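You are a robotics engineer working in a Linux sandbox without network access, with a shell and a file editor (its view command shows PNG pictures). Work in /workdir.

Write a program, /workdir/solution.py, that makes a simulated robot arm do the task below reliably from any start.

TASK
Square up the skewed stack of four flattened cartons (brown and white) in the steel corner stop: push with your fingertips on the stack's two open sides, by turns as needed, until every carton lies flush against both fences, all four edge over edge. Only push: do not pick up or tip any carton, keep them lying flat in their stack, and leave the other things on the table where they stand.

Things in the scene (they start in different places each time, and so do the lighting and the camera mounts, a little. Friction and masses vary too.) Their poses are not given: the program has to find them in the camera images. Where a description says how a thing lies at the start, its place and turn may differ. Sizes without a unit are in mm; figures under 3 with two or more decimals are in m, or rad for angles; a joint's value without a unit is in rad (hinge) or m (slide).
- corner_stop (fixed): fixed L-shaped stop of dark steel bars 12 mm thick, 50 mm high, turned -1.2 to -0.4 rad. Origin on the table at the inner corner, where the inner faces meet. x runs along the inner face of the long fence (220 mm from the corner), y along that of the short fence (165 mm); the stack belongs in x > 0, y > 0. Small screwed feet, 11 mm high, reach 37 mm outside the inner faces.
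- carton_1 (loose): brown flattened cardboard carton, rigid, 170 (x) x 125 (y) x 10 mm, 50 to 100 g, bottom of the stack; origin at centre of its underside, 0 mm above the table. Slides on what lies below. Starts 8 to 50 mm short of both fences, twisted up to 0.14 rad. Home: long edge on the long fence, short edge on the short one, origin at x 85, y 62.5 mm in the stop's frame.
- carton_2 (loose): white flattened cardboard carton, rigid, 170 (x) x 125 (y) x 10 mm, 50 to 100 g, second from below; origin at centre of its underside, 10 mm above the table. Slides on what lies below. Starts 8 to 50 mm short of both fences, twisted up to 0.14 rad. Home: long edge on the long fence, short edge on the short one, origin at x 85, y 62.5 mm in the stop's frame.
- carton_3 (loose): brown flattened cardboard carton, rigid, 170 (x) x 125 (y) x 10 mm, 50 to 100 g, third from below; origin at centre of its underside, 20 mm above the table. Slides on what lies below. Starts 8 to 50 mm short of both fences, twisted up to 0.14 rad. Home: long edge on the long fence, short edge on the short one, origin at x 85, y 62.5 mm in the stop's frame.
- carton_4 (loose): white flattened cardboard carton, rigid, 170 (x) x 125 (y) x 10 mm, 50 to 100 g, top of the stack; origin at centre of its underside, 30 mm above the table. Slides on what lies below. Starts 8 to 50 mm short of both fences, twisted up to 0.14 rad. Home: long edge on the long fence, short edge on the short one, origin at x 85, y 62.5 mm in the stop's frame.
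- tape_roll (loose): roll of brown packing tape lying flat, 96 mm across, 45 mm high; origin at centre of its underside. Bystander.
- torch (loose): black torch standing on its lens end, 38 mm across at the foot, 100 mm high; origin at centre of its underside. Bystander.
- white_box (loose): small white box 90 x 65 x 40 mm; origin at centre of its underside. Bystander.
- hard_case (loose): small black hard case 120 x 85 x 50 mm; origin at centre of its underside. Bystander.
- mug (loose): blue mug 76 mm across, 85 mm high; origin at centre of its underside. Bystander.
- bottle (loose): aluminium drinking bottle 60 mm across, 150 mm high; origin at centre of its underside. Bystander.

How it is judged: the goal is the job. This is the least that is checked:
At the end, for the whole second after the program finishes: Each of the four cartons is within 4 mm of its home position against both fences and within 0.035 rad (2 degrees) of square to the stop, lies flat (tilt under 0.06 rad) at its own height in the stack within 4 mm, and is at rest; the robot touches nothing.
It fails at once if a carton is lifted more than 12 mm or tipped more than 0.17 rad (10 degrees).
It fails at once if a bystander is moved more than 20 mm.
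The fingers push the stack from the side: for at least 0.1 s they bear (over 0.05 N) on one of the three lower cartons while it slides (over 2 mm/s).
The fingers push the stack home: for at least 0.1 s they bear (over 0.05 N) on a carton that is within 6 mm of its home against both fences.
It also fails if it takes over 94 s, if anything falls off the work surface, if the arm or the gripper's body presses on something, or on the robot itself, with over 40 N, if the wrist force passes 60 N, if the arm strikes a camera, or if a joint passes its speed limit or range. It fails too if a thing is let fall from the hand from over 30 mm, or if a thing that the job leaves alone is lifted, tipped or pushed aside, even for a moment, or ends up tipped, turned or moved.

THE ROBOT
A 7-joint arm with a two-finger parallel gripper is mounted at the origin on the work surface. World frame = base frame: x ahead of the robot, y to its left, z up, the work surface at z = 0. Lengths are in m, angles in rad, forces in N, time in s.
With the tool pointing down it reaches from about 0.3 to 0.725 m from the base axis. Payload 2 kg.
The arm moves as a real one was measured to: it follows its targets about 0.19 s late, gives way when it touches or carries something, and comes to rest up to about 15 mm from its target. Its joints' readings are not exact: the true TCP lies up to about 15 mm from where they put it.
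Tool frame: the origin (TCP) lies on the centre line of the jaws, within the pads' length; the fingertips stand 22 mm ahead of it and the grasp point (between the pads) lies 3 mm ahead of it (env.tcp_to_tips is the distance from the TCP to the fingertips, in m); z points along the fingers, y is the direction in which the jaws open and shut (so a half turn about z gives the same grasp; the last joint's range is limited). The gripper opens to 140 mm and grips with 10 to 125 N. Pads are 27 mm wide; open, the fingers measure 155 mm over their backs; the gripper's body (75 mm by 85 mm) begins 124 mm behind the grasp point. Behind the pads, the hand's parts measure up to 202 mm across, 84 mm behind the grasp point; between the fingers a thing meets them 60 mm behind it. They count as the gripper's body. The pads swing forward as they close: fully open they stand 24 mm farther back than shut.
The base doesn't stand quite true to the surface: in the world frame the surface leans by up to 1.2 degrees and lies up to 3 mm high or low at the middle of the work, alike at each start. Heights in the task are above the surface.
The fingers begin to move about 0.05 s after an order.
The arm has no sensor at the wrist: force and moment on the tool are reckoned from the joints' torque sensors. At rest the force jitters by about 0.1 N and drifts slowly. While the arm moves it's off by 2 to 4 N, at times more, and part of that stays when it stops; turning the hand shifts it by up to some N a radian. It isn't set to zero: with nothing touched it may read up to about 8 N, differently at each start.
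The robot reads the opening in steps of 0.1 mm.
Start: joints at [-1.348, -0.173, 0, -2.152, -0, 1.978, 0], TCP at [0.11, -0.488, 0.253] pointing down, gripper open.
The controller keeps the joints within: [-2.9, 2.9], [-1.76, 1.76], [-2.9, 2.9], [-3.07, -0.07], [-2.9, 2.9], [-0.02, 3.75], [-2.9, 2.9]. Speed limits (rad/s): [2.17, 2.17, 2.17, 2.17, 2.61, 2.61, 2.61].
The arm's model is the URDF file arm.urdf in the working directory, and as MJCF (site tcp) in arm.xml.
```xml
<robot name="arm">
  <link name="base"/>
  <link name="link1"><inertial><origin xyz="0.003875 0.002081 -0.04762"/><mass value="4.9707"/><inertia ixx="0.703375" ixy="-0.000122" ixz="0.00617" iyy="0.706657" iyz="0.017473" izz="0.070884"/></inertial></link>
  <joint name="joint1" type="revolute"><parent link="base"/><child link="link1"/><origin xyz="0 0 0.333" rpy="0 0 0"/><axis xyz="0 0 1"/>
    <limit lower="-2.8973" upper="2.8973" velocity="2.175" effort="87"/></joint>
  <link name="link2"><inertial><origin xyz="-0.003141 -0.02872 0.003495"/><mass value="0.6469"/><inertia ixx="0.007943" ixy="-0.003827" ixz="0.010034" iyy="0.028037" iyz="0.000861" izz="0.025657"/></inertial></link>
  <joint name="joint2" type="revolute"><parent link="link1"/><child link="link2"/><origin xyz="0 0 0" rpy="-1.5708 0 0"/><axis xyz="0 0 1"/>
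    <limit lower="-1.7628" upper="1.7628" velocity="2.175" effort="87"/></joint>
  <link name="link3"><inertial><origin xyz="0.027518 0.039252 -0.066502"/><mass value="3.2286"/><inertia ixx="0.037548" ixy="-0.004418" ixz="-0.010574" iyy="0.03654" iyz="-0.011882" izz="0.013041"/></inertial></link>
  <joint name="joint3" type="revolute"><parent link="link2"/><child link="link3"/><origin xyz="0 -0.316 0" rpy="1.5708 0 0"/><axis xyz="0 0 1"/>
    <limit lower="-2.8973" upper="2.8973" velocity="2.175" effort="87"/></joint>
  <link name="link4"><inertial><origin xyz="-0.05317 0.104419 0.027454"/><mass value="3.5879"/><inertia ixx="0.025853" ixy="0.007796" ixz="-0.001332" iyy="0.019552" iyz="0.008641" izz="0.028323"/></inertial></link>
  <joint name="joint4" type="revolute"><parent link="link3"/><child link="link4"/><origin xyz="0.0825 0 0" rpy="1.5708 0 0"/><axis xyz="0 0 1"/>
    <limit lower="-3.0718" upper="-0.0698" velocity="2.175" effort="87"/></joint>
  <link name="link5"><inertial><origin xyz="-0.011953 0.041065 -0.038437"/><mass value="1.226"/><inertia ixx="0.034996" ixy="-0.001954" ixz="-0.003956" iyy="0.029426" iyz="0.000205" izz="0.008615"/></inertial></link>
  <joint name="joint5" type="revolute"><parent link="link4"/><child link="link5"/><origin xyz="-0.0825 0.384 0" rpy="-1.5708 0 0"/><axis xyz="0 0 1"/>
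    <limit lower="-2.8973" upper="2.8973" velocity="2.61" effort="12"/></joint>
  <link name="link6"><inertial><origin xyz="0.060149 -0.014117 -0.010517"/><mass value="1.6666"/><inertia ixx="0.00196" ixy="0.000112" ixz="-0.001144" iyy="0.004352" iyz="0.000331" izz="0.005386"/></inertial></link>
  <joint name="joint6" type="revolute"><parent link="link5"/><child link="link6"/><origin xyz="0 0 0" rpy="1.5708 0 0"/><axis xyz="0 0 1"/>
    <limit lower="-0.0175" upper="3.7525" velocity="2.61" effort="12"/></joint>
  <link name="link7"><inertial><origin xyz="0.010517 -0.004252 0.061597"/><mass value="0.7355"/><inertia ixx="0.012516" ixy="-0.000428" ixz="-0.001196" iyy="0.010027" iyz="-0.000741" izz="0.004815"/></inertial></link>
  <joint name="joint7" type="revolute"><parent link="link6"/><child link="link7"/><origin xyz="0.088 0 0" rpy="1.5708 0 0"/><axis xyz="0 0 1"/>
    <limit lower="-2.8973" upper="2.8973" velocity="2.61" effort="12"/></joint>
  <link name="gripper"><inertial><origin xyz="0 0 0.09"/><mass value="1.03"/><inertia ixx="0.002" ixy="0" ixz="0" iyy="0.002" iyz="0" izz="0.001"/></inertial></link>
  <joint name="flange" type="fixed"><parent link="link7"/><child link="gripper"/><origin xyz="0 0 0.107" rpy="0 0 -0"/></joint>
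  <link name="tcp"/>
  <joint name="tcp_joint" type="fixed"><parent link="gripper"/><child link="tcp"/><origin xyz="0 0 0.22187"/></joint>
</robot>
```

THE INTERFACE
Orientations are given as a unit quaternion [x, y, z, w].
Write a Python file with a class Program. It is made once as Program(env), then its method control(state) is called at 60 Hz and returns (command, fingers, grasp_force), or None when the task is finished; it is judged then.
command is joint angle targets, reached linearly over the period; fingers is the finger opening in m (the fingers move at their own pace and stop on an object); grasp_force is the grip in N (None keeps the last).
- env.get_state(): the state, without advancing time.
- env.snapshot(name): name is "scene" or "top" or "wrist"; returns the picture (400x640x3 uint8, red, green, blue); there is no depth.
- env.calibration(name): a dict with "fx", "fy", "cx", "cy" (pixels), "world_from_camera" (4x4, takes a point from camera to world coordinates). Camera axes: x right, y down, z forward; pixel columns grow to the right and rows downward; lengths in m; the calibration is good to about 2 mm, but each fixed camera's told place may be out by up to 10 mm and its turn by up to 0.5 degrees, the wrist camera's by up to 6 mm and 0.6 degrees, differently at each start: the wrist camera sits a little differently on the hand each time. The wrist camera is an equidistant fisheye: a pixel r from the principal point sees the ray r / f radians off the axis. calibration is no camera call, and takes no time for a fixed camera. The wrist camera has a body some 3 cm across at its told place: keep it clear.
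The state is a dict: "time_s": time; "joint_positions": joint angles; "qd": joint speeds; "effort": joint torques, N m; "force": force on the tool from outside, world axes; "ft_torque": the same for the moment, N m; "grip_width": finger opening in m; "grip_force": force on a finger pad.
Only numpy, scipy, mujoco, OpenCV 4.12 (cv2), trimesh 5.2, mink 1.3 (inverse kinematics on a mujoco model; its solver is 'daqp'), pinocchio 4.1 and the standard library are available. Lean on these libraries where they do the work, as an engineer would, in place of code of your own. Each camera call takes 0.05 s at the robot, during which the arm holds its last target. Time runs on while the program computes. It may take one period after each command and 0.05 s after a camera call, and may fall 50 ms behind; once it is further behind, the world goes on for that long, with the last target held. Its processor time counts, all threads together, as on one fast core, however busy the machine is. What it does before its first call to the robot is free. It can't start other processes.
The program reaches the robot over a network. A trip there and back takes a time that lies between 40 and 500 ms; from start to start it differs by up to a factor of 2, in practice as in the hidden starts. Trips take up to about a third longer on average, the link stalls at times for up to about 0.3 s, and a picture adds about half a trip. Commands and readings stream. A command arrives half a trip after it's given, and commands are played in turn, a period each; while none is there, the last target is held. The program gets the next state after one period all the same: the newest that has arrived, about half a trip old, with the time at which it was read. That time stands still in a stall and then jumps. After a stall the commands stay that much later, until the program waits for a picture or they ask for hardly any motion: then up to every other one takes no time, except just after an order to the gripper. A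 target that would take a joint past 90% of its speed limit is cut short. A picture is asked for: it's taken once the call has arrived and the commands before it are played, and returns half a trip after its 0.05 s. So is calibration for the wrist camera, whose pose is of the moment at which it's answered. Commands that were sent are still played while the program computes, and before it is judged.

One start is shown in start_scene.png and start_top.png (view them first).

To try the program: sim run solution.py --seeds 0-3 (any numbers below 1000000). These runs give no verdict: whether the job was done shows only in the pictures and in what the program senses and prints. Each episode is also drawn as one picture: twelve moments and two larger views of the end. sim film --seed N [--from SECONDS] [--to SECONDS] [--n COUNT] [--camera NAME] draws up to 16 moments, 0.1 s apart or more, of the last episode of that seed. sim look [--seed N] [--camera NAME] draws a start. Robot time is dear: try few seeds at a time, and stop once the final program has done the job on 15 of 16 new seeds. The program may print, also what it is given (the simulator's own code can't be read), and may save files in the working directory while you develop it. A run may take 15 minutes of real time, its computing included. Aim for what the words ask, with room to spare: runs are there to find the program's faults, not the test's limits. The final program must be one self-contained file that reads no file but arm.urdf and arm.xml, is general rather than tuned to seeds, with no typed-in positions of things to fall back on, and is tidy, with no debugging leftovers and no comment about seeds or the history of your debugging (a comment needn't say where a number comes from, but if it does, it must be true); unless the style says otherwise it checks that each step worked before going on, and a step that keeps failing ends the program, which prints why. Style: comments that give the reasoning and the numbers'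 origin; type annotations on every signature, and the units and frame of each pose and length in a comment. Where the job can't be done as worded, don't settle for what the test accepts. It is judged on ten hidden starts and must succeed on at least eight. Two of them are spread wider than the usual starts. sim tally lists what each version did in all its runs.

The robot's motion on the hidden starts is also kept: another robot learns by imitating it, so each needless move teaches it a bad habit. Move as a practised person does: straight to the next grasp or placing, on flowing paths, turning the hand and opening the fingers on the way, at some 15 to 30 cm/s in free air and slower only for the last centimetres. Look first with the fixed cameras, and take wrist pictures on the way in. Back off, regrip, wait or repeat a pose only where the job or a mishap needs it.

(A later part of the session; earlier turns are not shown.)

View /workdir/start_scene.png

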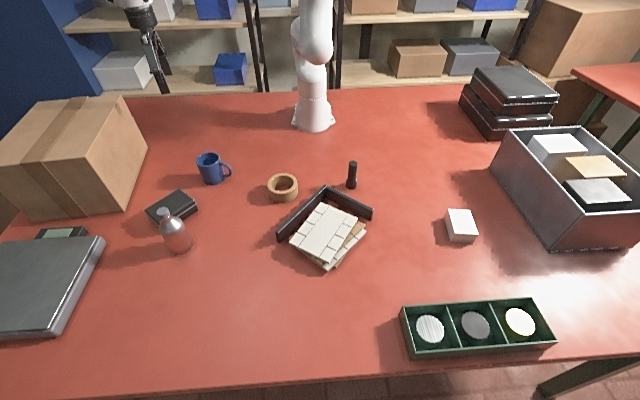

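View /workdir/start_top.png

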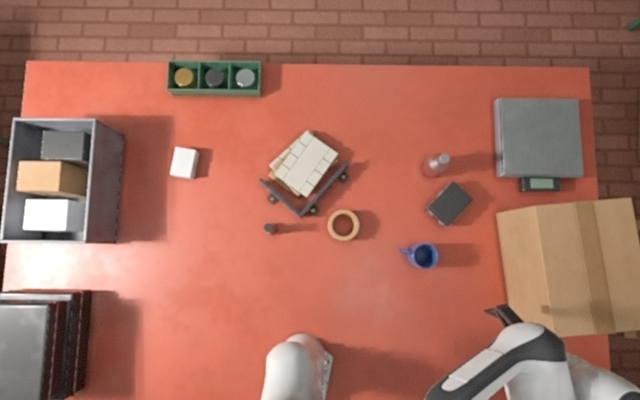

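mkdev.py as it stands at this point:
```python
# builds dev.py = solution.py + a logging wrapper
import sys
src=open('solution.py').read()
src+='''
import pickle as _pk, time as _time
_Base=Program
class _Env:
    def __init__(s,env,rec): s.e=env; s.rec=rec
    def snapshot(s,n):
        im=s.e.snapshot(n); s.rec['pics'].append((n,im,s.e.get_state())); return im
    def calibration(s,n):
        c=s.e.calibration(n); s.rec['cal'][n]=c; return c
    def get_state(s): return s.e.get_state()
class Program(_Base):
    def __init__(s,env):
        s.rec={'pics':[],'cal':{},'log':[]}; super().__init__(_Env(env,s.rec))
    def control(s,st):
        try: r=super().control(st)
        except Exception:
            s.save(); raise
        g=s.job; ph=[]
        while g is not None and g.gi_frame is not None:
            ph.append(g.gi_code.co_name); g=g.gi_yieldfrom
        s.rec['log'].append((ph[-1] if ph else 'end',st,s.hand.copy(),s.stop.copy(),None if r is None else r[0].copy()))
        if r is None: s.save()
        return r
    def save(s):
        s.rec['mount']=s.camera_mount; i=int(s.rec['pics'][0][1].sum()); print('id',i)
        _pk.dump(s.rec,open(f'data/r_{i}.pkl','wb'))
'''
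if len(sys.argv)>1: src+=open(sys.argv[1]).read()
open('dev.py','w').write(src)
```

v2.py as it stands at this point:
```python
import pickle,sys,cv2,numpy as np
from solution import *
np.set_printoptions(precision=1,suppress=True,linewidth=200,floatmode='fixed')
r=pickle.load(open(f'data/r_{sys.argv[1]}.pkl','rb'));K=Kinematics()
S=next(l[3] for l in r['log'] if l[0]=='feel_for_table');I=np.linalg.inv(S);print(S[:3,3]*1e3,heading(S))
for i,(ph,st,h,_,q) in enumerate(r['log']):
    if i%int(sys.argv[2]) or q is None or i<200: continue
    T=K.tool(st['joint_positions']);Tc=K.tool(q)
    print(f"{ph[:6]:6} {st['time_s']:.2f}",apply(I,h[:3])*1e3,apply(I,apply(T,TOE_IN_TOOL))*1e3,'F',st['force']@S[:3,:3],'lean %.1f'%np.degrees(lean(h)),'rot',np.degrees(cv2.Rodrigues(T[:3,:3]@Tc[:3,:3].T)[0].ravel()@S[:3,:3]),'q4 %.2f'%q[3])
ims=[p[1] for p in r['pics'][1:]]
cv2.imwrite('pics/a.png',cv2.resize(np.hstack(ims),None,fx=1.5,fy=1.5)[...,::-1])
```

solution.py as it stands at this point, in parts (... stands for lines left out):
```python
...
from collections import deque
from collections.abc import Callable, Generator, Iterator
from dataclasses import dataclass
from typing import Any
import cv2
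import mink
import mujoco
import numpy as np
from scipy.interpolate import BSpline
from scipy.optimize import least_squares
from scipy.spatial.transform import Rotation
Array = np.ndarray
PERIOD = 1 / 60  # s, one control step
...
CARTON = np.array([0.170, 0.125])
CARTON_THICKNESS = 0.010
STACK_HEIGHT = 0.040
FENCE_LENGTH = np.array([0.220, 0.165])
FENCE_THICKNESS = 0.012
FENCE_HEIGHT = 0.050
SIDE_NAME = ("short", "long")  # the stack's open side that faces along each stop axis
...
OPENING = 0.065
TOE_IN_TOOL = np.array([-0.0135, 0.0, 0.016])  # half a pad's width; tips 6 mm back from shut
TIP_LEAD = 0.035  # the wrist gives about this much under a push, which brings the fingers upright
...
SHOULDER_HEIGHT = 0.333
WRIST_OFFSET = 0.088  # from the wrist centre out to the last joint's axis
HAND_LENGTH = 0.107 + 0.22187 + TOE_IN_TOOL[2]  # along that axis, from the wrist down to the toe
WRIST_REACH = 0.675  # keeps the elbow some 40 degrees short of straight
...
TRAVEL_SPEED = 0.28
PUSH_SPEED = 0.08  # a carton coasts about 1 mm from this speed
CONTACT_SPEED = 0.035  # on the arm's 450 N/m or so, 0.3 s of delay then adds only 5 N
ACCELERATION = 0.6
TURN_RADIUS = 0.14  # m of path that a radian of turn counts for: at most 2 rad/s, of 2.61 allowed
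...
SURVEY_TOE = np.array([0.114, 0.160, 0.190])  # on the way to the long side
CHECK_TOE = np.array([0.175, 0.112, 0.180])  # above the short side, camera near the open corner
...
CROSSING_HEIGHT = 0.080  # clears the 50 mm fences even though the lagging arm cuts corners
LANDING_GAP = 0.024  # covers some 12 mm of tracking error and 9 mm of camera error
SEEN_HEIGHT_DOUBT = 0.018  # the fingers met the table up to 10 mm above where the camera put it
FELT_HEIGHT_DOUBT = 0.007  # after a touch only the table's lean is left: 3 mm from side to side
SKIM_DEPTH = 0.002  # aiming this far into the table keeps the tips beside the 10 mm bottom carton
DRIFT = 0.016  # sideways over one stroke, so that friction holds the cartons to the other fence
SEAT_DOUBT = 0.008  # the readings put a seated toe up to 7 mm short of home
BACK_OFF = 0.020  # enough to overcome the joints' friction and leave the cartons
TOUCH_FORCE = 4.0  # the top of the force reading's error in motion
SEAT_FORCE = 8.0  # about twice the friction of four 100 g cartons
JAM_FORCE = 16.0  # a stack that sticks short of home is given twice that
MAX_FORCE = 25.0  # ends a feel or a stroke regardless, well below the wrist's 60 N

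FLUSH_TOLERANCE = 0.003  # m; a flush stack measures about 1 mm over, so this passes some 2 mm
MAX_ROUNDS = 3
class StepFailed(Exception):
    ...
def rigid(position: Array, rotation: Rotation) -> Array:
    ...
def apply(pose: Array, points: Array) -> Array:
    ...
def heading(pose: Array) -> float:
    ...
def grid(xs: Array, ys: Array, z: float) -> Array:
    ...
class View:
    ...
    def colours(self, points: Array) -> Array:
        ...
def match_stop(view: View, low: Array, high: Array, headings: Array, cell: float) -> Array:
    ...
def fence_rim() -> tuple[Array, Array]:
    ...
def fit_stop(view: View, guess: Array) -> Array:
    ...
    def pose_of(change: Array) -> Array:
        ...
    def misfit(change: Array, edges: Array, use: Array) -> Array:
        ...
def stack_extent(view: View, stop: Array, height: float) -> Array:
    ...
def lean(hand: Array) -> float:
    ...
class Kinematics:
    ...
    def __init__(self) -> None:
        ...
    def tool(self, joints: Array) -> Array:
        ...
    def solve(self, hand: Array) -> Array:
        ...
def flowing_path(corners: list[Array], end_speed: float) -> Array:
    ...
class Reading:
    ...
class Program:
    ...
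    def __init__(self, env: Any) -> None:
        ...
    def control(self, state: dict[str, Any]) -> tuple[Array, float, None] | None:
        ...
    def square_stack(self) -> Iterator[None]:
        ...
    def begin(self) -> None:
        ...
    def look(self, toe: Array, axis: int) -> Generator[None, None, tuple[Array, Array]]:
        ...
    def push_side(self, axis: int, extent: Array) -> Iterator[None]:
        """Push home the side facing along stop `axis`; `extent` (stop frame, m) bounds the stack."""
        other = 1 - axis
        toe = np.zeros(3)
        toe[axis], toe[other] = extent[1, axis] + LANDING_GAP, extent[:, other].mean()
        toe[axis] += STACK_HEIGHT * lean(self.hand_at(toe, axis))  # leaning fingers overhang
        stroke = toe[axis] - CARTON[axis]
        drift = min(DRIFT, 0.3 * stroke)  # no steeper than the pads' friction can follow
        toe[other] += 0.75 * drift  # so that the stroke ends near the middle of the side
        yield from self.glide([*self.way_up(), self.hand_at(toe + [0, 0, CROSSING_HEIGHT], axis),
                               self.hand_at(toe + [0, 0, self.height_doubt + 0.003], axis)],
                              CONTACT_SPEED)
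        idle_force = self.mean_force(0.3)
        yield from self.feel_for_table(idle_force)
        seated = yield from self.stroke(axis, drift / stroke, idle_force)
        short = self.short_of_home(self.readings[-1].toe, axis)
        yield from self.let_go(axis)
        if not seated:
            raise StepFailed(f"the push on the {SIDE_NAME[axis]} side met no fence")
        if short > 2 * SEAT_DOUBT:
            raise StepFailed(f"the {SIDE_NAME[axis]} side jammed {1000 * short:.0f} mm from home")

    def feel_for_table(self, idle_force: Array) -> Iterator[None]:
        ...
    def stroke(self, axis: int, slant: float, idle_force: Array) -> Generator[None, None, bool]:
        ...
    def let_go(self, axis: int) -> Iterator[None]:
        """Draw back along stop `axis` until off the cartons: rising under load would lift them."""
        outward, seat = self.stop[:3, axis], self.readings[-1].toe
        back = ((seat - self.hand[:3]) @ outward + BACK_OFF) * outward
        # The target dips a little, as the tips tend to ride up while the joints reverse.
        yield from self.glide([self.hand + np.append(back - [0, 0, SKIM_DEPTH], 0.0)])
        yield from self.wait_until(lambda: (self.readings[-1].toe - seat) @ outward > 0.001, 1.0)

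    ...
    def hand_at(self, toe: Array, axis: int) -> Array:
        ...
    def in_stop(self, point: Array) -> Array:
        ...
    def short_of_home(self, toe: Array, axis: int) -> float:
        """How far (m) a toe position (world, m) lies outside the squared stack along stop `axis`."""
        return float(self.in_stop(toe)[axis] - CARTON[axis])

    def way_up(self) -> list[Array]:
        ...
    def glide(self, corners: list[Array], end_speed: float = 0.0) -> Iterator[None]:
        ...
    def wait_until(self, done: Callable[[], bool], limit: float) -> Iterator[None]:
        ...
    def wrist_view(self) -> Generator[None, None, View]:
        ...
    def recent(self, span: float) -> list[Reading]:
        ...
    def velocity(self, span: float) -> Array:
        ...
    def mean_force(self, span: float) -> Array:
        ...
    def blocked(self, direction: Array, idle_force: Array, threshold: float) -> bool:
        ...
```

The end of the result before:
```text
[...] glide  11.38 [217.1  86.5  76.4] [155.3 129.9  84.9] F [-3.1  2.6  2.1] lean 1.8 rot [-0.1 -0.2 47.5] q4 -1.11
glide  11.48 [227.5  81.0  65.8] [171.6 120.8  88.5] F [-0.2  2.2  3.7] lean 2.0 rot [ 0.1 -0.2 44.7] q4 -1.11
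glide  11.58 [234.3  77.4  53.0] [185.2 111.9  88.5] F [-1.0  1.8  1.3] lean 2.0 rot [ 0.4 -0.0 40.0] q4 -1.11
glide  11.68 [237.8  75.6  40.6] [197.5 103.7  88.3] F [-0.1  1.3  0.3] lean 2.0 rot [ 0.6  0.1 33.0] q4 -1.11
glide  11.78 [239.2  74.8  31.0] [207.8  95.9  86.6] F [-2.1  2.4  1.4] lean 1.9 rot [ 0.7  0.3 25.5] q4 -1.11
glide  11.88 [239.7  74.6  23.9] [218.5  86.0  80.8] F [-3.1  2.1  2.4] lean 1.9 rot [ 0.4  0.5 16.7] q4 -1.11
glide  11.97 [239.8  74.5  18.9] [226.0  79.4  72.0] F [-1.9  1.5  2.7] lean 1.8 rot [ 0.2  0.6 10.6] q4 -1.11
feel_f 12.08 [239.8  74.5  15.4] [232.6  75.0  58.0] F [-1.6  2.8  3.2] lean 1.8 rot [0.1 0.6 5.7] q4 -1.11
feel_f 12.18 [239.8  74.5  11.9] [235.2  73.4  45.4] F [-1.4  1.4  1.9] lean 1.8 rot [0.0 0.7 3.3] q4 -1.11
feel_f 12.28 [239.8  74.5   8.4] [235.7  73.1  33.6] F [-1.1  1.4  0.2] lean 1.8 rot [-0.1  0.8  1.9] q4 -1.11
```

```bash
cd /workdir; python - <<'E'
s=open('solution.py').read()
def rep(a,b):
    global s
    assert s.count(a)==1,a; s=s.replace(a,b)
rep('''        back = ((seat - self.hand[:3]) @ outward + BACK_OFF) * outward
        # The target dips a little, as the tips tend to ride up while the joints reverse.
        yield from self.glide([self.hand + np.append(back - [0, 0, SKIM_DEPTH], 0.0)])
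''','''        back = np.append(((seat - self.hand[:3]) @ outward + BACK_OFF) * outward, 0.0)
        held_down = self.hand - [0, 0, HOLD_DOWN, 0]
        yield from self.glide([held_down + 0.2 * back, held_down + back])
''')
rep("@ outward > 0.001, 1.0)","@ outward > 0.002, 1.0)")
rep("TOUCH_FORCE = 4.0","HOLD_DOWN = 0.007  # at long reach the tips otherwise ride up 4 mm as the joints reverse\nTOUCH_FORCE = 4.0")
rep("Push home the side facing along stop `axis`; `extent` (stop frame, m) bounds the stack.","Push home the side facing along stop `axis`, given the stack's bounds (stop frame, m).")
rep("How far (m) a toe position (world, m) lies outside the squared stack along stop `axis`.","How far (m) a toe (world, m) lies outside the squared stack along stop `axis`.")
open('solution.py','w').write(s)
E
awk 'length>100{print FILENAME":"FNR}' solution.py; python mkdev.py; sim run dev.py --seeds 10 | tee out.txt; python v4.py $(grep -oP 'id \K\d+' out.txt); python v2.py 81318823 6 | awk '$2>8.9 && $2<11.3';  sim film --seed 10 --from 6.5 --to 16.5 --n 16 --camera scene
```

```text
seed 10: ran (19.51 s, 0.12 s of it while the program computed)
  peaks (forces smoothed over 0.04 s; joint_speed as a share of its limit): {'wrist_N': 14.61, 'joint_speed': 0.55}
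  printed:
    The stack sticks out by 0.9 mm on its long side and 0.7 mm on its short side.
    The stack is square in the stop.
    id 81318823
seed 10 drawn, picture: /workdir/pics/film_21_10.png
1 run
81318823 stop [574.3  26.9  -4.6] -1.08 ext [ 11.9  23.1 215.9 187.1] T 18.0
  ax 1 gap@42 15.6 land [123.9 211.2   9.0] vz -37 seat [110.5 124.1   9.6] zmax 0.6 lat -9.8 away 0.3 F [ 2.2  8.2 -0.1] tilt 1.3 clear@4 20.2 lean 11.9
  ax 0 gap@42 18.5 land [236.4  74.5   7.7] vz -35 seat [156.0  64.5   8.7] zmax 1.0 lat -5.4 away 0.7 F [ 8.5  1.0 -0.5] tilt 0.2 clear@4 19.1 lean 1.5
stroke 8.93 [109.0  85.9   6.7] [111.4 128.3   9.5] F [0.2 7.8 3.0] lean -2.0 rot [2.3 0.0 0.5] q4 -1.44
stroke 9.02 [109.0  82.4   6.7] [110.8 126.8   9.5] F [0.8 9.0 2.7] lean -2.0 rot [ 2.5 -0.0  0.5] q4 -1.46
stroke 9.12 [109.0  78.9   6.7] [110.6 124.9   9.6] F [1.9 9.0 2.4] lean -2.0 rot [ 2.6 -0.1  0.4] q4 -1.48
stroke 9.22 [109.0  75.4   6.7] [110.5 124.1   9.6] F [ 1.1 11.0  1.2] lean -2.0 rot [ 2.9 -0.3  0.4] q4 -1.50
glide  9.32 [109.0  76.7   5.8] [110.4 124.2   9.8] F [ 0.9 12.9 -0.9] lean -2.0 rot [ 3.2 -0.4  0.4] q4 -1.49
glide  9.42 [109.0  84.3   3.6] [110.4 124.3   9.9] F [ 1.1 14.7 -0.7] lean -2.0 rot [ 3.6 -0.6  0.4] q4 -1.45
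glide  9.52 [109.0  98.1   1.5] [110.4 124.4  10.1] F [ 0.5 15.6 -1.5] lean -2.0 rot [ 3.9 -0.8  0.4] q4 -1.38
glide  9.62 [109.0 114.7   0.3] [110.5 124.5  10.7] F [-1.1 16.9 -1.3] lean -2.0 rot [ 4.3 -1.0  0.4] q4 -1.28
glide  9.72 [109.0 126.8  -0.1] [110.4 124.7  11.6] F [-0.2 16.6  0.4] lean -1.9 rot [ 4.4 -1.1  0.4] q4 -1.20
glide  9.82 [109.0 135.2  -0.3] [110.3 124.8  12.0] F [ 0.5 15.5  0.2] lean -1.7 rot [ 4.2 -1.1  0.5] q4 -1.15
glide  9.92 [109.0 141.2  -0.3] [110.2 125.2  11.9] F [ 0.0 10.3  1.2] lean -1.3 rot [ 3.9 -1.1  0.5] q4 -1.12
glide  10.03 [109.0 144.1  -0.3] [109.8 125.2  10.9] F [0.5 5.3 1.2] lean -1.1 rot [ 3.0 -0.7  0.5] q4 -1.11
wait_u 10.12 [109.0 144.1  -0.3] [108.3 124.9   9.2] F [-0.6  0.1  8.5] lean -1.1 rot [ 1.9 -0.1  0.6] q4 -1.11
wait_u 10.22 [109.0 144.1  -0.3] [108.0 125.8   9.7] F [-0.4 -1.6  5.2] lean -1.1 rot [0.7 0.3 0.6] q4 -1.11
glide  10.32 [109.0 144.1   1.8] [108.0 128.5  10.2] F [-0.6  0.5  2.5] lean -1.0 rot [0.2 0.4 0.5] q4 -1.11
glide  10.42 [109.2 144.0   9.6] [108.9 134.2  10.0] F [-2.6 -2.5  3.6] lean -1.0 rot [0.3 0.3 0.7] q4 -1.11
glide  10.52 [110.3 143.4  23.3] [109.2 138.8   9.6] F [-2.6 -6.8 19.8] lean -1.0 rot [0.4 0.1 1.6] q4 -1.11
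glide  10.62 [113.7 141.6  41.3] [109.3 140.8   9.8] F [-1.9 -3.2 10.0] lean -0.8 rot [0.3 0.0 3.9] q4 -1.10
glide  10.72 [119.8 138.4  57.4] [109.9 142.1  10.9] F [-0.4  2.4  1.1] lean -0.6 rot [ 0.2 -0.0  8.1] q4 -1.10
glide  10.82 [128.5 133.7  70.6] [111.0 144.3  14.3] F [-0.1  1.9  2.5] lean -0.2 rot [ 0.0 -0.2 13.8] q4 -1.10
glide  10.92 [140.5 127.3  80.6] [112.4 146.6  22.7] F [-1.1  1.8  0.5] lean 0.2 rot [-0.2 -0.2 21.0] q4 -1.10
glide  11.02 [153.9 120.2  86.4] [115.9 147.3  36.8] F [-1.3  2.2  0.4] lean 0.5 rot [-0.4 -0.3 27.6] q4 -1.10
glide  11.12 [167.6 112.9  88.7] [123.8 145.6  55.1] F [-1.9  4.0  1.1] lean 0.7 rot [-0.4 -0.5 32.2] q4 -1.10
glide  11.22 [181.3 105.6  88.8] [133.9 141.3  69.5] F [-2.1  2.7  0.6] lean 1.0 rot [-0.3 -0.6 35.8] q4 -1.11
picture: /workdir/pics/part_1_10.png
```

View /workdir/pics/part_1_10.png

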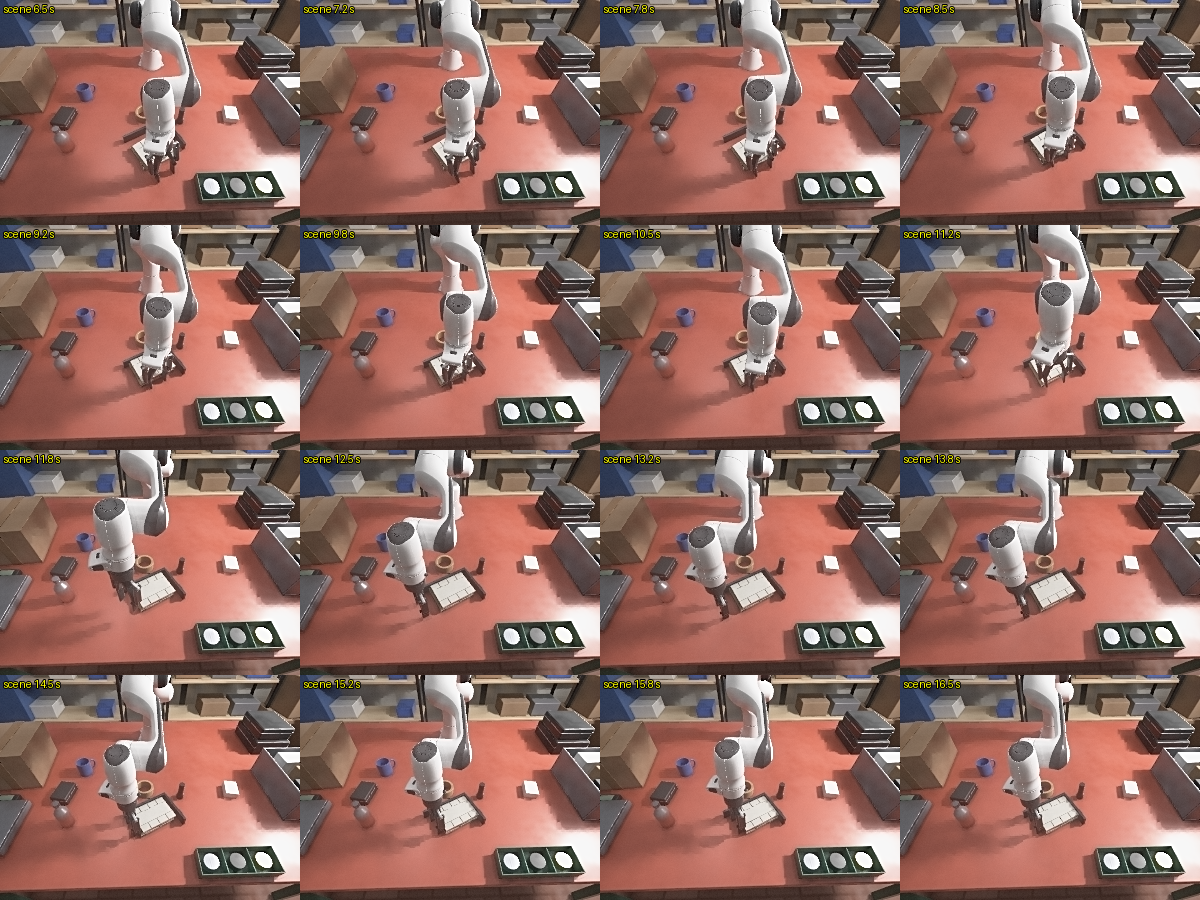

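```bash
cd /workdir; sed -i 's/^HOLD_DOWN = 0.007/HOLD_DOWN = 0.005/' solution.py; cat solution.py
```

```text
"""Square a skewed stack of four cartons in a corner stop by pushing it with the fingertips.

The top camera finds the stop roughly; a wrist picture on the way in fixes it and outlines the
stack. The half-open fingers then come down beside each open side in turn, feel for the table and
push until the fence stops them. Two upright fingers standing on the table span all four cartons,
so one stroke both lines them up and turns them square. A last wrist picture checks the result.

Units are m, rad, N and s throughout. Frames:
  world  the robot's base frame, as its joint readings tell it;
  stop   origin on the table at the inner corner, x along the long fence, y along the short one;
  tool   origin at the TCP, z along the fingers, y across the jaws, the wrist camera toward -x.
The "toe" is the point midway between the lower, camera-side corners of the two pads: the part
that meets the bottom carton. A "hand pose" is [toe x, y, z, heading of the tool's x axis].
"""
from collections import deque
from collections.abc import Callable, Generator, Iterator
from dataclasses import dataclass
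from typing import Any

import cv2
import mink
import mujoco
import numpy as np
from scipy.interpolate import BSpline
from scipy.optimize import least_squares
from scipy.spatial.transform import Rotation

Array = np.ndarray
PERIOD = 1 / 60  # s, one control step

# Sizes from the task (m). Pairs are indexed by stop axis: 0 is x, 1 is y.
CARTON = np.array([0.170, 0.125])
CARTON_THICKNESS = 0.010
STACK_HEIGHT = 0.040
FENCE_LENGTH = np.array([0.220, 0.165])
FENCE_THICKNESS = 0.012
FENCE_HEIGHT = 0.050
SIDE_NAME = ("short", "long")  # the stack's open side that faces along each stop axis

# The hand (m, rad). At this opening both fingers fit on the 125 mm side with about 20 mm to spare
# at either end, yet stand far enough apart to turn a carton square.
OPENING = 0.065
TOE_IN_TOOL = np.array([-0.0135, 0.0, 0.016])  # half a pad's width; tips 6 mm back from shut
TIP_LEAD = 0.035  # the wrist gives about this much under a push, which brings the fingers upright

# Reach (m), from arm.xml. The elbow is straight when the wrist is 0.719 from the shoulder.
SHOULDER_HEIGHT = 0.333
WRIST_OFFSET = 0.088  # from the wrist centre out to the last joint's axis
HAND_LENGTH = 0.107 + 0.22187 + TOE_IN_TOOL[2]  # along that axis, from the wrist down to the toe
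WRIST_REACH = 0.675  # keeps the elbow some 40 degrees short of straight

# Speeds (m/s, m/s^2).
TRAVEL_SPEED = 0.28
PUSH_SPEED = 0.08  # a carton coasts about 1 mm from this speed
CONTACT_SPEED = 0.035  # on the arm's 450 N/m or so, 0.3 s of delay then adds only 5 N
ACCELERATION = 0.6
TURN_RADIUS = 0.14  # m of path that a radian of turn counts for: at most 2 rad/s, of 2.61 allowed

# Toe positions for the wrist pictures (stop frame, m). Both keep the two fences in view and the
# fingers off the stack's outline, and both are above the tallest bystander, the 150 mm bottle.
SURVEY_TOE = np.array([0.114, 0.160, 0.190])  # on the way to the long side
CHECK_TOE = np.array([0.175, 0.112, 0.180])  # above the short side, camera near the open corner

# Pushing (m, N).
CROSSING_HEIGHT = 0.080  # clears the 50 mm fences even though the lagging arm cuts corners
LANDING_GAP = 0.024  # covers some 12 mm of tracking error and 9 mm of camera error
SEEN_HEIGHT_DOUBT = 0.018  # the fingers met the table up to 10 mm above where the camera put it
FELT_HEIGHT_DOUBT = 0.007  # after a touch only the table's lean is left: 3 mm from side to side
SKIM_DEPTH = 0.002  # aiming this far into the table keeps the tips beside the 10 mm bottom carton
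DRIFT = 0.016  # sideways over one stroke, so that friction holds the cartons to the other fence
SEAT_DOUBT = 0.008  # the readings put a seated toe up to 7 mm short of home
BACK_OFF = 0.020  # enough to overcome the joints' friction and leave the cartons
HOLD_DOWN = 0.005  # at long reach the tips otherwise ride up 4 mm as the joints reverse
TOUCH_FORCE = 4.0  # the top of the force reading's error in motion
SEAT_FORCE = 8.0  # about twice the friction of four 100 g cartons
JAM_FORCE = 16.0  # a stack that sticks short of home is given twice that
MAX_FORCE = 25.0  # ends a feel or a stroke regardless, well below the wrist's 60 N

FLUSH_TOLERANCE = 0.003  # m; a flush stack measures about 1 mm over, so this passes some 2 mm
MAX_ROUNDS = 3


class StepFailed(Exception):
    """A step did not work; the message says why."""


def rigid(position: Array, rotation: Rotation) -> Array:
    """4x4 transform from a position (m) and a rotation, both in the parent frame."""
    pose = np.eye(4)
    pose[:3, :3], pose[:3, 3] = rotation.as_matrix(), position
    return pose


def apply(pose: Array, points: Array) -> Array:
    """Points (..., 3; m) taken from a 4x4 pose's own frame to its parent frame."""
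    return points @ pose[:3, :3].T + pose[:3, 3]


def heading(pose: Array) -> float:
    """Direction (rad) of a 4x4 pose's x axis about the parent frame's z axis."""
    return float(np.arctan2(pose[1, 0], pose[0, 0]))


def grid(xs: Array, ys: Array, z: float) -> Array:
    """Level grid of points (m), indexed [y, x, coordinate]."""
    return np.stack(np.broadcast_arrays(xs[None, :], ys[:, None], z), axis=-1)


# ------------------------------------------------------------------------------------- seeing


@dataclass
class View:
    """A picture with what is needed to look up places in it."""

    image: Array  # RGB
    lens: dict[str, Any]  # fx, fy, cx, cy in pixels
    pose: Array  # world from camera, 4x4, m
    fisheye: bool

    def colours(self, points: Array) -> Array:
        """RGB seen at world points (rows, columns, 3; m); NaN where they lie off the picture."""
        x, y, z = np.moveaxis(apply(np.linalg.inv(self.pose), points), -1, 0)
        off_axis = np.maximum(np.hypot(x, y), 1e-9)
        scale = np.arctan2(off_axis, z) / off_axis if self.fisheye else 1 / z
        u = (self.lens["fx"] * scale * x + self.lens["cx"]).astype(np.float32)
        v = (self.lens["fy"] * scale * y + self.lens["cy"]).astype(np.float32)
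        return cv2.remap(self.image.astype(np.float32), u, v, cv2.INTER_LINEAR,
                         borderValue=(np.nan,) * 3)


def match_stop(view: View, low: Array, high: Array, headings: Array, cell: float) -> Array:
    """Rough world-from-stop pose (4x4, m), from the L of dark steel round a white carton.

    The corner is sought between `low` and `high` (world x, y; m) on a grid of `cell` (m), at each
    of `headings` (world, rad).
    """
    middle = np.array([0.100, 0.075])  # stop frame, m: the template is centred here
    half = round(0.165 / cell)  # enough to hold the L at any heading
    centres = Rotation.from_euler("z", headings).apply([*middle, 0])[:, :2]
    xs, ys = (np.arange(low[i] + centres[:, i].min() - half * cell,
                        high[i] + centres[:, i].max() + half * cell, cell) for i in (0, 1))
    rgb = view.colours(grid(xs, ys, FENCE_HEIGHT))

    # The table is red in light and shade alike; steel and white card are both colourless, and
    # differ in being darker or brighter than the table, which supplies the median.
    redness, value = rgb[..., 0] / (rgb.sum(axis=-1) + 1), rgb.mean(axis=-1)
    table = np.nanmedian(redness)
    grey = np.nan_to_num(np.clip((table - redness) / (table - 1 / 3), 0, 1))
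    bright = np.nan_to_num(np.clip((value / np.nanmedian(value) - 0.9) / 0.3, 0, 1))
    steel, white = (grey * (1 - bright)).astype(np.float32), (grey * bright).astype(np.float32)

    steps = np.arange(-half, half + 1) * cell
    best_score, best = -np.inf, np.eye(4)
    for angle, centre in zip(headings, centres):
        turn = Rotation.from_euler("z", angle)
        x, y = np.moveaxis((grid(steps, steps, 0.0) @ turn.as_matrix())[..., :2] + middle, -1, 0)
        # How far each cell lies outside the L, and the patch that the top carton always covers.
        outside = np.maximum(-FENCE_THICKNESS - np.minimum(x, y), np.minimum(
            np.maximum(y, x - FENCE_LENGTH[0]), np.maximum(x, y - FENCE_LENGTH[1])))
        bar, rim = outside < 0, (outside > 0.005) & (outside < 0.015)
        card = (abs(x - 0.115) < 0.055) & (abs(y - 0.092) < 0.035)
        score = sum(cv2.matchTemplate(layer, weights.astype(np.float32), cv2.TM_CCORR)
                    for layer, weights in ((steel, bar / bar.sum() - rim / rim.sum()),
                                           (white, 0.5 * card / card.sum())))
        _, peak, _, (column, row) = cv2.minMaxLoc(score)
        if peak > best_score:
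            corner = np.array([xs[column + half], ys[row + half]]) - centre
            best_score, best = peak, rigid(np.append(corner, 0.0), turn)
    if best_score < 0.6:  # the white carton alone can score 0.5, a perfect match 1.5
        raise StepFailed(f"no corner stop in the picture (best match {best_score:.2f})")
    return best


def fence_rim() -> tuple[Array, Array]:
    """Points on the fences' outer and end top edges, and their outward normals (stop frame, m).

    From a camera above the stack these are the edges that stand out against the table.
    """
    points, normals = [], []
    for along, across in (np.eye(3)[:2], np.eye(3)[1::-1]):
        length = FENCE_LENGTH @ along[:2]
        for distance in np.arange(0.0, length - 0.004, 0.004):
            points.append(distance * along - FENCE_THICKNESS * across)
            normals.append(-across)
        for depth in np.linspace(0.003, FENCE_THICKNESS - 0.003, 8):
            points.append(length * along - depth * across)
            normals.append(along)
    return np.array(points) + [0, 0, FENCE_HEIGHT], np.array(normals)


def fit_stop(view: View, guess: Array) -> Array:
    """World-from-stop pose (4x4, m) that fits the fences' edges in a wrist picture.

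    The fences' known lengths give the scale, and so the table's height in the arm's own readings.
    """
    rim, normals = fence_rim()
    level = rigid(guess[:3, 3], Rotation.from_euler("z", heading(guess)))
    eye = view.pose[:3, 3]

    def pose_of(change: Array) -> Array:
        """World-from-stop pose after a shift (m) and a rotation vector (rad), both in `level`."""
        return level @ rigid(change[:3], Rotation.from_rotvec(change[3:]))

    def misfit(change: Array, edges: Array, use: Array) -> Array:
        """How far (mm) the sight lines to `edges` (world, m) pass the rim; then a pull to level."""
        to_stop = np.linalg.inv(pose_of(change))
        origin = apply(to_stop, eye)
        rays = apply(to_stop, edges) - origin
        hits = origin + rays * (FENCE_HEIGHT - origin[2]) / rays[:, 2:]
        misses = 1000 * np.sum((hits - rim[use]) * normals[use], axis=1)
        return np.concatenate([misses, change[3:5] / 0.01, change[2:3] / 0.02])

    change = np.zeros(6)
    for reach in (0.016, 0.006, 0.004):  # m searched on either side of the predicted edge
        offsets = np.arange(-reach, reach, 0.00025)
        probes = apply(pose_of(change), rim[:, None] + offsets[:, None] * normals[:, None])
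        warmth = view.colours(probes) @ [1.0, 0.0, -0.7]  # low on steel, high on the table
        rise = np.nan_to_num(warmth[:, 8:] - warmth[:, :-8])  # over 2 mm
        use = rise.max(axis=1) > 10
        edges = probes[np.arange(len(rim)), rise.argmax(axis=1) + 4][use]
        fit = least_squares(misfit, change, args=(edges, use), loss="cauchy",
                            f_scale=reach * 200, x_scale=0.01)
        change = fit.x
    matched = np.sum(abs(fit.fun[:-3]) < 1.5) / len(rim)
    if matched < 0.4:
        raise StepFailed(f"only {matched:.0%} of the stop's edges show in the wrist picture")
    return pose_of(change)


def stack_extent(view: View, stop: Array, height: float) -> Array:
    """Bounds [[min x, min y], [max x, max y]] of the stack's outline (stop frame, m).

    `stop` is the world-from-stop pose; the outline is taken to lie `height` (m) above the table.
    """
    cell = 0.0008
    first = 0.003 + height / 3  # leaves out the fences' inner faces, which show down to that height
    xs, ys = (np.arange(first, size + 0.090, cell) for size in CARTON)
    points = grid(xs, ys, height)
    rgb = cv2.blur(np.nan_to_num(view.colours(apply(stop, points))), (3, 3))

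    # Hue tells card from table in light and shade alike: this mix of red, green and blue is about
    # zero for white, negative for brown and positive for the table's red. The light's tint shifts
    # it, so the divide is set between a patch that the top carton always covers and the table.
    hue = rgb @ np.float32([1, -3, 2]) / (rgb.mean(axis=-1) + 1)
    white = np.median(hue[(abs(points[..., :2] - [0.115, 0.092]) < 0.025).all(axis=-1)])
    table = np.percentile(hue, 80)
    card = (hue < white + 0.3 * (table - white)) & (rgb[..., 0] > 60)
    card = cv2.morphologyEx(card.astype(np.uint8), cv2.MORPH_OPEN, np.ones((3, 3), np.uint8))
    _, labels, stats, _ = cv2.connectedComponentsWithStats(card)
    areas = stats[1:, cv2.CC_STAT_AREA] * cell**2 / CARTON.prod()
    if not 0.6 < areas.max(initial=0) < 2.0:
        raise StepFailed("the wrist picture shows no stack of cartons in the stop")

    # Each bound is passed by a tenth of its side, so that blur at a shadow's edge can't set it.
    stack = labels == 1 + areas.argmax()
    bounds = []
    for lines, places in ((stack, xs), (stack.T, ys)):
        lines = lines[lines.any(axis=1)]
        bounds.append([np.percentile(places[lines.argmax(axis=1)], 10),
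                       np.percentile(places[::-1][lines[:, ::-1].argmax(axis=1)], 90)])
    return np.array(bounds).T


# ------------------------------------------------------------------------------------- moving


def lean(hand: Array) -> float:
    """How far (rad) the fingers point outward, away from the stack, at a hand pose (world).

    The far side of a skewed stack can lie beyond the reach of an upright hand, so the hand leans
    just enough to keep the elbow bent. It leans about the line between the fingers, so both tips
    stay on the table, and less and less as they push home. Near the table the tips lead a little.
    """
    outward = np.array([np.cos(hand[3]), np.sin(hand[3])])
    axis = hand[:2] - TOE_IN_TOOL[0] * outward
    radius = np.linalg.norm(axis)
    wrist = np.hypot(radius - WRIST_OFFSET, hand[2] + HAND_LENGTH - SHOULDER_HEIGHT)
    excess = 0.006 * np.logaddexp(0, (wrist - WRIST_REACH) / 0.006)  # a rounded max(0, .)
    lead = TIP_LEAD * np.interp(hand[2], [0.05, 0.20], [1.0, 0.0])
    return float(excess / (HAND_LENGTH * max(outward @ axis / radius, 0.5)) - lead)


class Kinematics:
    """Converts between joint angles and hand poses."""

    def __init__(self) -> None:
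        model = mujoco.MjModel.from_xml_path("arm.xml")
        self.measured = mink.Configuration(model)
        self.commanded = mink.Configuration(model)
        self.tool_task = mink.FrameTask("tcp", "site", position_cost=1.0, orientation_cost=1.0)
        # The spare freedom is spent on keeping joint 3 at zero, and so the elbow up.
< truncated lines 293-304 >
...i])
        tool = rigid(hand[:3] - turn.apply(TOE_IN_TOOL), turn)
        self.tool_task.set_target(mink.SE3.from_matrix(tool))
        for _ in range(2):
            step = mink.solve_ik(self.commanded, [self.tool_task, self.posture_task], 1.0, "daqp",
                                 damping=1e-6, limits=self.limits)
            self.commanded.integrate_inplace(step, 1.0)
        return self.commanded.q


def flowing_path(corners: list[Array], end_speed: float) -> Array:
    """Hand poses (world), one per period, from rest along the rounded polygon `corners`.

    The path is as quick as the speed and acceleration limits allow and ends at `end_speed` (m/s).
    """
    degree = min(2, len(corners) - 1)
    knots = np.pad(np.linspace(0, 1, len(corners) - degree + 1), degree, mode="edge")
    poses = BSpline(knots, np.array(corners), degree)(np.linspace(0, 1, 300))
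    legs = np.diff(poses, axis=0) * [1, 1, 1, TURN_RADIUS]
    lengths = np.maximum(np.linalg.norm(legs, axis=1), 1e-9)
    curvature = np.linalg.norm(np.diff(legs / lengths[:, None], axis=0), axis=1) / lengths[1:]
    travelled = np.concatenate([[0.0], np.cumsum(lengths)])
    # The speed tapers over the last centimetres, because hard braking makes the arm overshoot.
    taper = 0.04 + 3.5 * (travelled[-1] - travelled[1:-1])
    cap = np.minimum(np.minimum(TRAVEL_SPEED, taper)**2, ACCELERATION / np.maximum(curvature, 1e-9))
    cap = np.concatenate([[0.0], cap, [end_speed**2]])
    # Squared speed can change by at most 2 a s over a distance s, forward and backward.
    ramp = 2 * ACCELERATION * travelled
    speed = np.sqrt(np.min(cap + abs(ramp[:, None] - ramp), axis=1))
    times = np.concatenate([[0.0], np.cumsum(2 * lengths / (speed[1:] + speed[:-1]))])
    ticks = np.linspace(0, times[-1], int(np.ceil(times[-1] / PERIOD)) + 1)[1:]
    return np.stack([np.interp(ticks, times, column) for column in poses.T], axis=1)


@dataclass
class Reading:
    """One state of the robot."""

    time: float  # s
    toe: Array  # world, m
    force: Array  # on the tool, world axes, N


class Program:
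    """The job as a generator: each `yield` sends `self.hand` and waits one control period."""

    def __init__(self, env: Any) -> None:
        self.env = env
        self.kinematics = Kinematics()
        self.readings: deque[Reading] = deque(maxlen=60)
        self.hand = np.zeros(4)  # commanded hand pose, world
        self.stop = np.eye(4)  # world from stop, level, m
        self.height_doubt = SEEN_HEIGHT_DOUBT  # m that the table may lie above `self.stop`
        self.camera_mount = np.eye(4)  # tool from wrist camera, m
        self.wrist_lens: dict[str, Any] = {}
        self.job = self.square_stack()

    def control(self, state: dict[str, Any]) -> tuple[Array, float, None] | None:
        """Joint targets (rad) and finger opening (m) for this period, or None once finished."""
        if not self.readings or state["time_s"] > self.readings[-1].time:
            toe = apply(self.kinematics.tool(state["joint_positions"]), TOE_IN_TOOL)
            self.readings.append(Reading(state["time_s"], toe, np.array(state["force"])))
        try:
            next(self.job)
        except StopIteration:
            return None
        except StepFailed as reason:
            print(f"Stopped: {reason}.")
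            return None
        return self.kinematics.solve(self.hand), OPENING, None

    # The job.

    def square_stack(self) -> Iterator[None]:
        """Find the stop, push both sides home, and push again any side that is not flush."""
        self.begin()
        extent, _ = yield from self.look(SURVEY_TOE, axis=1)
        due = [1, 0]  # the long side first: its longer fence squares the cartons best
        for _ in range(MAX_ROUNDS):
            order = [1, 0]
            for axis in due:
                try:
                    yield from self.push_side(axis, extent)
                except StepFailed as reason:
                    print(f"Looking again: {reason}.")
                    order = [1 - axis, axis]  # pushing the other side first may free this one
                    break
                extent[:, axis] = 0.0, CARTON[axis]

            # A carton that is short of a fence, or twisted, sticks out on the opposite side.
            extent, proud = yield from self.look(CHECK_TOE, axis=0)
            print(f"The stack sticks out by {1000 * proud[1]:.1f} mm on its long side "
                  f"and {1000 * proud[0]:.1f} mm on its short side.")
            due = [axis for axis in order if proud[axis] > FLUSH_TOLERANCE]
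            if not due:
                print("The stack is square in the stop.")
                return
        raise StepFailed(f"the stack is not square after {MAX_ROUNDS} rounds of pushing")

    def begin(self) -> None:
        """Find the stop with the top camera, and note where the arm and its camera are."""
        lens = self.env.calibration("top")
        view = View(self.env.snapshot("top"), lens, np.array(lens["world_from_camera"]), False)
        # The search covers the arm's reach in front, and the task's headings with 0.3 rad to spare.
        self.stop = match_stop(view, np.array([0.30, -0.35]), np.array([0.70, 0.35]),
                               np.arange(-1.5, -0.09, 0.05), cell=0.004)

        # Noting the mount once, at rest, saves a call over the network at every wrist picture.
        self.wrist_lens = self.env.calibration("wrist")
        joints = np.array(self.env.get_state()["joint_positions"])
        tool = self.kinematics.tool(joints)
        self.camera_mount = np.linalg.inv(tool) @ self.wrist_lens["world_from_camera"]
        self.kinematics.commanded.update(joints)
        self.hand = np.append(apply(tool, TOE_IN_TOOL), heading(tool))

    def look(self, toe: Array, axis: int) -> Generator[None, None, tuple[Array, Array]]:
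        """Go to `toe` (stop frame, m), facing `axis`, and find the stop afresh from the wrist.

        Returns generous bounds of the stack to land by, and how far it sticks out past its home
        along x and y (both stop frame, m).
        """
        # A leaning hand turns the camera away from the fences; standing nearer makes up for it.
        toe = toe - 0.1 * lean(self.hand_at(toe, axis)) * np.eye(3)[axis]
        for rise in (0.0, 0.050):  # a second try is made from higher up, for a wider view
            yield from self.glide([*self.way_up(), self.hand_at(toe + [0, 0, rise], axis)])
            view = yield from self.wrist_view()
            corner = self.stop[:2, 3]
            try:
                rough = match_stop(view, corner - 0.04, corner + 0.04,
                                   heading(self.stop) + np.linspace(-0.06, 0.06, 5), cell=0.003)
                seen = fit_stop(view, rough)
                # From above, an outline put at the bottom carton's height errs on the wide side.
                extent = stack_extent(view, seen, CARTON_THICKNESS)
                proud = stack_extent(view, seen, STACK_HEIGHT)[1] - CARTON
            except StepFailed as reason:
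                print(f"Poor view: {reason}.")
                continue
            # Moves are planned level, at the table's height under the stack's open corner.
            self.stop = rigid(seen[:3, 3], Rotation.from_euler("z", heading(seen)))
            self.stop[2, 3] = apply(seen, np.append(CARTON, 0.0))[2]
            self.height_doubt = SEEN_HEIGHT_DOUBT
            return extent, proud
        raise StepFailed("the wrist camera could not make out the stop and the stack")

    def push_side(self, axis: int, extent: Array) -> Iterator[None]:
        """Push home the side facing along stop `axis`, given the stack's bounds (stop frame, m)."""
        other = 1 - axis
        toe = np.zeros(3)
        toe[axis], toe[other] = extent[1, axis] + LANDING_GAP, extent[:, other].mean()
        toe[axis] += STACK_HEIGHT * lean(self.hand_at(toe, axis))  # leaning fingers overhang
        stroke = toe[axis] - CARTON[axis]
        drift = min(DRIFT, 0.3 * stroke)  # no steeper than the pads' friction can follow
        toe[other] += 0.75 * drift  # so that the stroke ends near the middle of the side
        yield from self.glide([*self.way_up(), self.hand_at(toe + [0, 0, CROSSING_HEIGHT], axis),
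                               self.hand_at(toe + [0, 0, self.height_doubt + 0.003], axis)],
                              CONTACT_SPEED)
        idle_force = self.mean_force(0.3)
        yield from self.feel_for_table(idle_force)
        seated = yield from self.stroke(axis, drift / stroke, idle_force)
        short = self.short_of_home(self.readings[-1].toe, axis)
        yield from self.let_go(axis)
        if not seated:
            raise StepFailed(f"the push on the {SIDE_NAME[axis]} side met no fence")
        if short > 2 * SEAT_DOUBT:
            raise StepFailed(f"the {SIDE_NAME[axis]} side jammed {1000 * short:.0f} mm from home")

    def feel_for_table(self, idle_force: Array) -> Iterator[None]:
        """Sink until the fingertips rest on the table, and take its height from them.

        Neither camera nor joints give the height well enough to aim for the bottom carton's edge.
        `idle_force` is the force reading in free air (world axes, N).
        """
        while not self.blocked(np.array([0.0, 0.0, -1.0]), idle_force, TOUCH_FORCE):
            if self.hand[2] < self.stop[2, 3] - 0.050:
                raise StepFailed("the fingertips did not meet the table")
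            self.hand[2] -= CONTACT_SPEED * PERIOD
            yield
        height = self.in_stop(self.readings[-1].toe)[2]
        if height > self.height_doubt:
            raise StepFailed(f"the fingertips met something {1000 * height:.0f} mm above the table")
        self.stop[2, 3] += height
        self.height_doubt = FELT_HEIGHT_DOUBT

    def stroke(self, axis: int, slant: float, idle_force: Array) -> Generator[None, None, bool]:
        """Skim along the table against stop `axis`; return whether something stopped the push.

        The stroke drifts `slant` m toward the other fence for each m forward. `idle_force` is the
        force reading in free air (world axes, N).
        """
        inward, sideways = -self.stop[:3, axis], -self.stop[:3, 1 - axis]
        table, speed = self.stop[2, 3], 0.0
        # The arm is soft: its target has to pass home by some 25 to 50 mm to build up the force.
        while (to_go := self.short_of_home(self.hand[:3], axis)) > -0.080:
            wanted = PUSH_SPEED if to_go > 0 else CONTACT_SPEED
            speed += np.clip(wanted - speed, -ACCELERATION * PERIOD, ACCELERATION * PERIOD)
            self.hand[:3] += speed * PERIOD * (inward + slant * sideways * (to_go > -0.005))
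            table = min(table, self.readings[-1].toe[2])  # follows the table where it falls away
            self.hand[2] += 0.25 * (table - SKIM_DEPTH - self.hand[2])  # eases off the touch
            yield
            near_home = self.short_of_home(self.readings[-1].toe, axis) < SEAT_DOUBT
            if self.blocked(inward, idle_force, SEAT_FORCE if near_home else JAM_FORCE):
                return True
        return False

    def let_go(self, axis: int) -> Iterator[None]:
        """Draw back along stop `axis` until off the cartons: rising under load would lift them."""
        outward, seat = self.stop[:3, axis], self.readings[-1].toe
        back = np.append(((seat - self.hand[:3]) @ outward + BACK_OFF) * outward, 0.0)
        held_down = self.hand - [0, 0, HOLD_DOWN, 0]
        yield from self.glide([held_down + 0.2 * back, held_down + back])
        yield from self.wait_until(lambda: (self.readings[-1].toe - seat) @ outward > 0.002, 1.0)

    # Moves and senses.

    def hand_at(self, toe: Array, axis: int) -> Array:
        """Hand pose (world) with the toe at `toe` (stop frame, m), set to push against `axis`."""
        return np.append(apply(self.stop, toe), heading(self.stop) + axis * np.pi / 2)

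    def in_stop(self, point: Array) -> Array:
        """A world point (m) in the stop's frame."""
        return apply(np.linalg.inv(self.stop), point)

    def short_of_home(self, toe: Array, axis: int) -> float:
        """How far (m) a toe (world, m) lies outside the squared stack along stop `axis`."""
        return float(self.in_stop(toe)[axis] - CARTON[axis])

    def way_up(self) -> list[Array]:
        """The hand pose (world) to rise through, if the fingers are down beside the stack."""
        height = self.in_stop(self.hand[:3])[2]
        return [self.hand + [0, 0, CROSSING_HEIGHT - height, 0]] if height < FENCE_HEIGHT else []

    def glide(self, corners: list[Array], end_speed: float = 0.0) -> Iterator[None]:
        """Flow past the hand poses `corners` (world), reaching the last at `end_speed` (m/s)."""
        for hand in flowing_path([self.hand, *corners], end_speed):
            self.hand = hand
            yield

    def wait_until(self, done: Callable[[], bool], limit: float) -> Iterator[None]:
        """Let the lagging arm catch up until `done` holds, for `limit` (s) at most."""
        for _ in range(round(limit / PERIOD)):
            if done():
                return
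            yield

    def wrist_view(self) -> Generator[None, None, View]:
        """Take a wrist picture, once the arm is slow enough for the camera's pose to be known."""
        yield from self.wait_until(lambda: np.linalg.norm(self.velocity(0.05)) < 0.015, 2.0)
        image = self.env.snapshot("wrist")
        tool = self.kinematics.tool(self.env.get_state()["joint_positions"])
        return View(image, self.wrist_lens, tool @ self.camera_mount, True)

    def recent(self, span: float) -> list[Reading]:
        """The readings that cover the last `span` (s) of the robot's time, oldest first."""
        count = sum(self.readings[-1].time - reading.time < span for reading in self.readings)
        return list(self.readings)[-count - 1:]

    def velocity(self, span: float) -> Array:
        """Mean velocity of the toe (world, m/s) over the last `span` (s)."""
        first, *_, last = self.recent(span)
        return (last.toe - first.toe) / (last.time - first.time)

    def mean_force(self, span: float) -> Array:
        """Mean force on the tool (world axes, N) over the last `span` (s)."""
        return np.mean([reading.force for reading in self.recent(span)], axis=0)

    def blocked(self, direction: Array, idle_force: Array, threshold: float) -> bool:
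        """Whether the toe has stopped along `direction` (world) against `threshold` (N) or more.

        Neither sign is enough alone: the force reading wanders by some N while the arm moves, and
        the arm also stops when its joints stick or the link stalls. `idle_force` is the reading
        (world axes, N) in free air.
        """
        resistance = (idle_force - self.mean_force(0.08)) @ direction
        stopped = self.velocity(0.12) @ direction < 0.006
        return bool(resistance > MAX_FORCE or (stopped and resistance > threshold))
```

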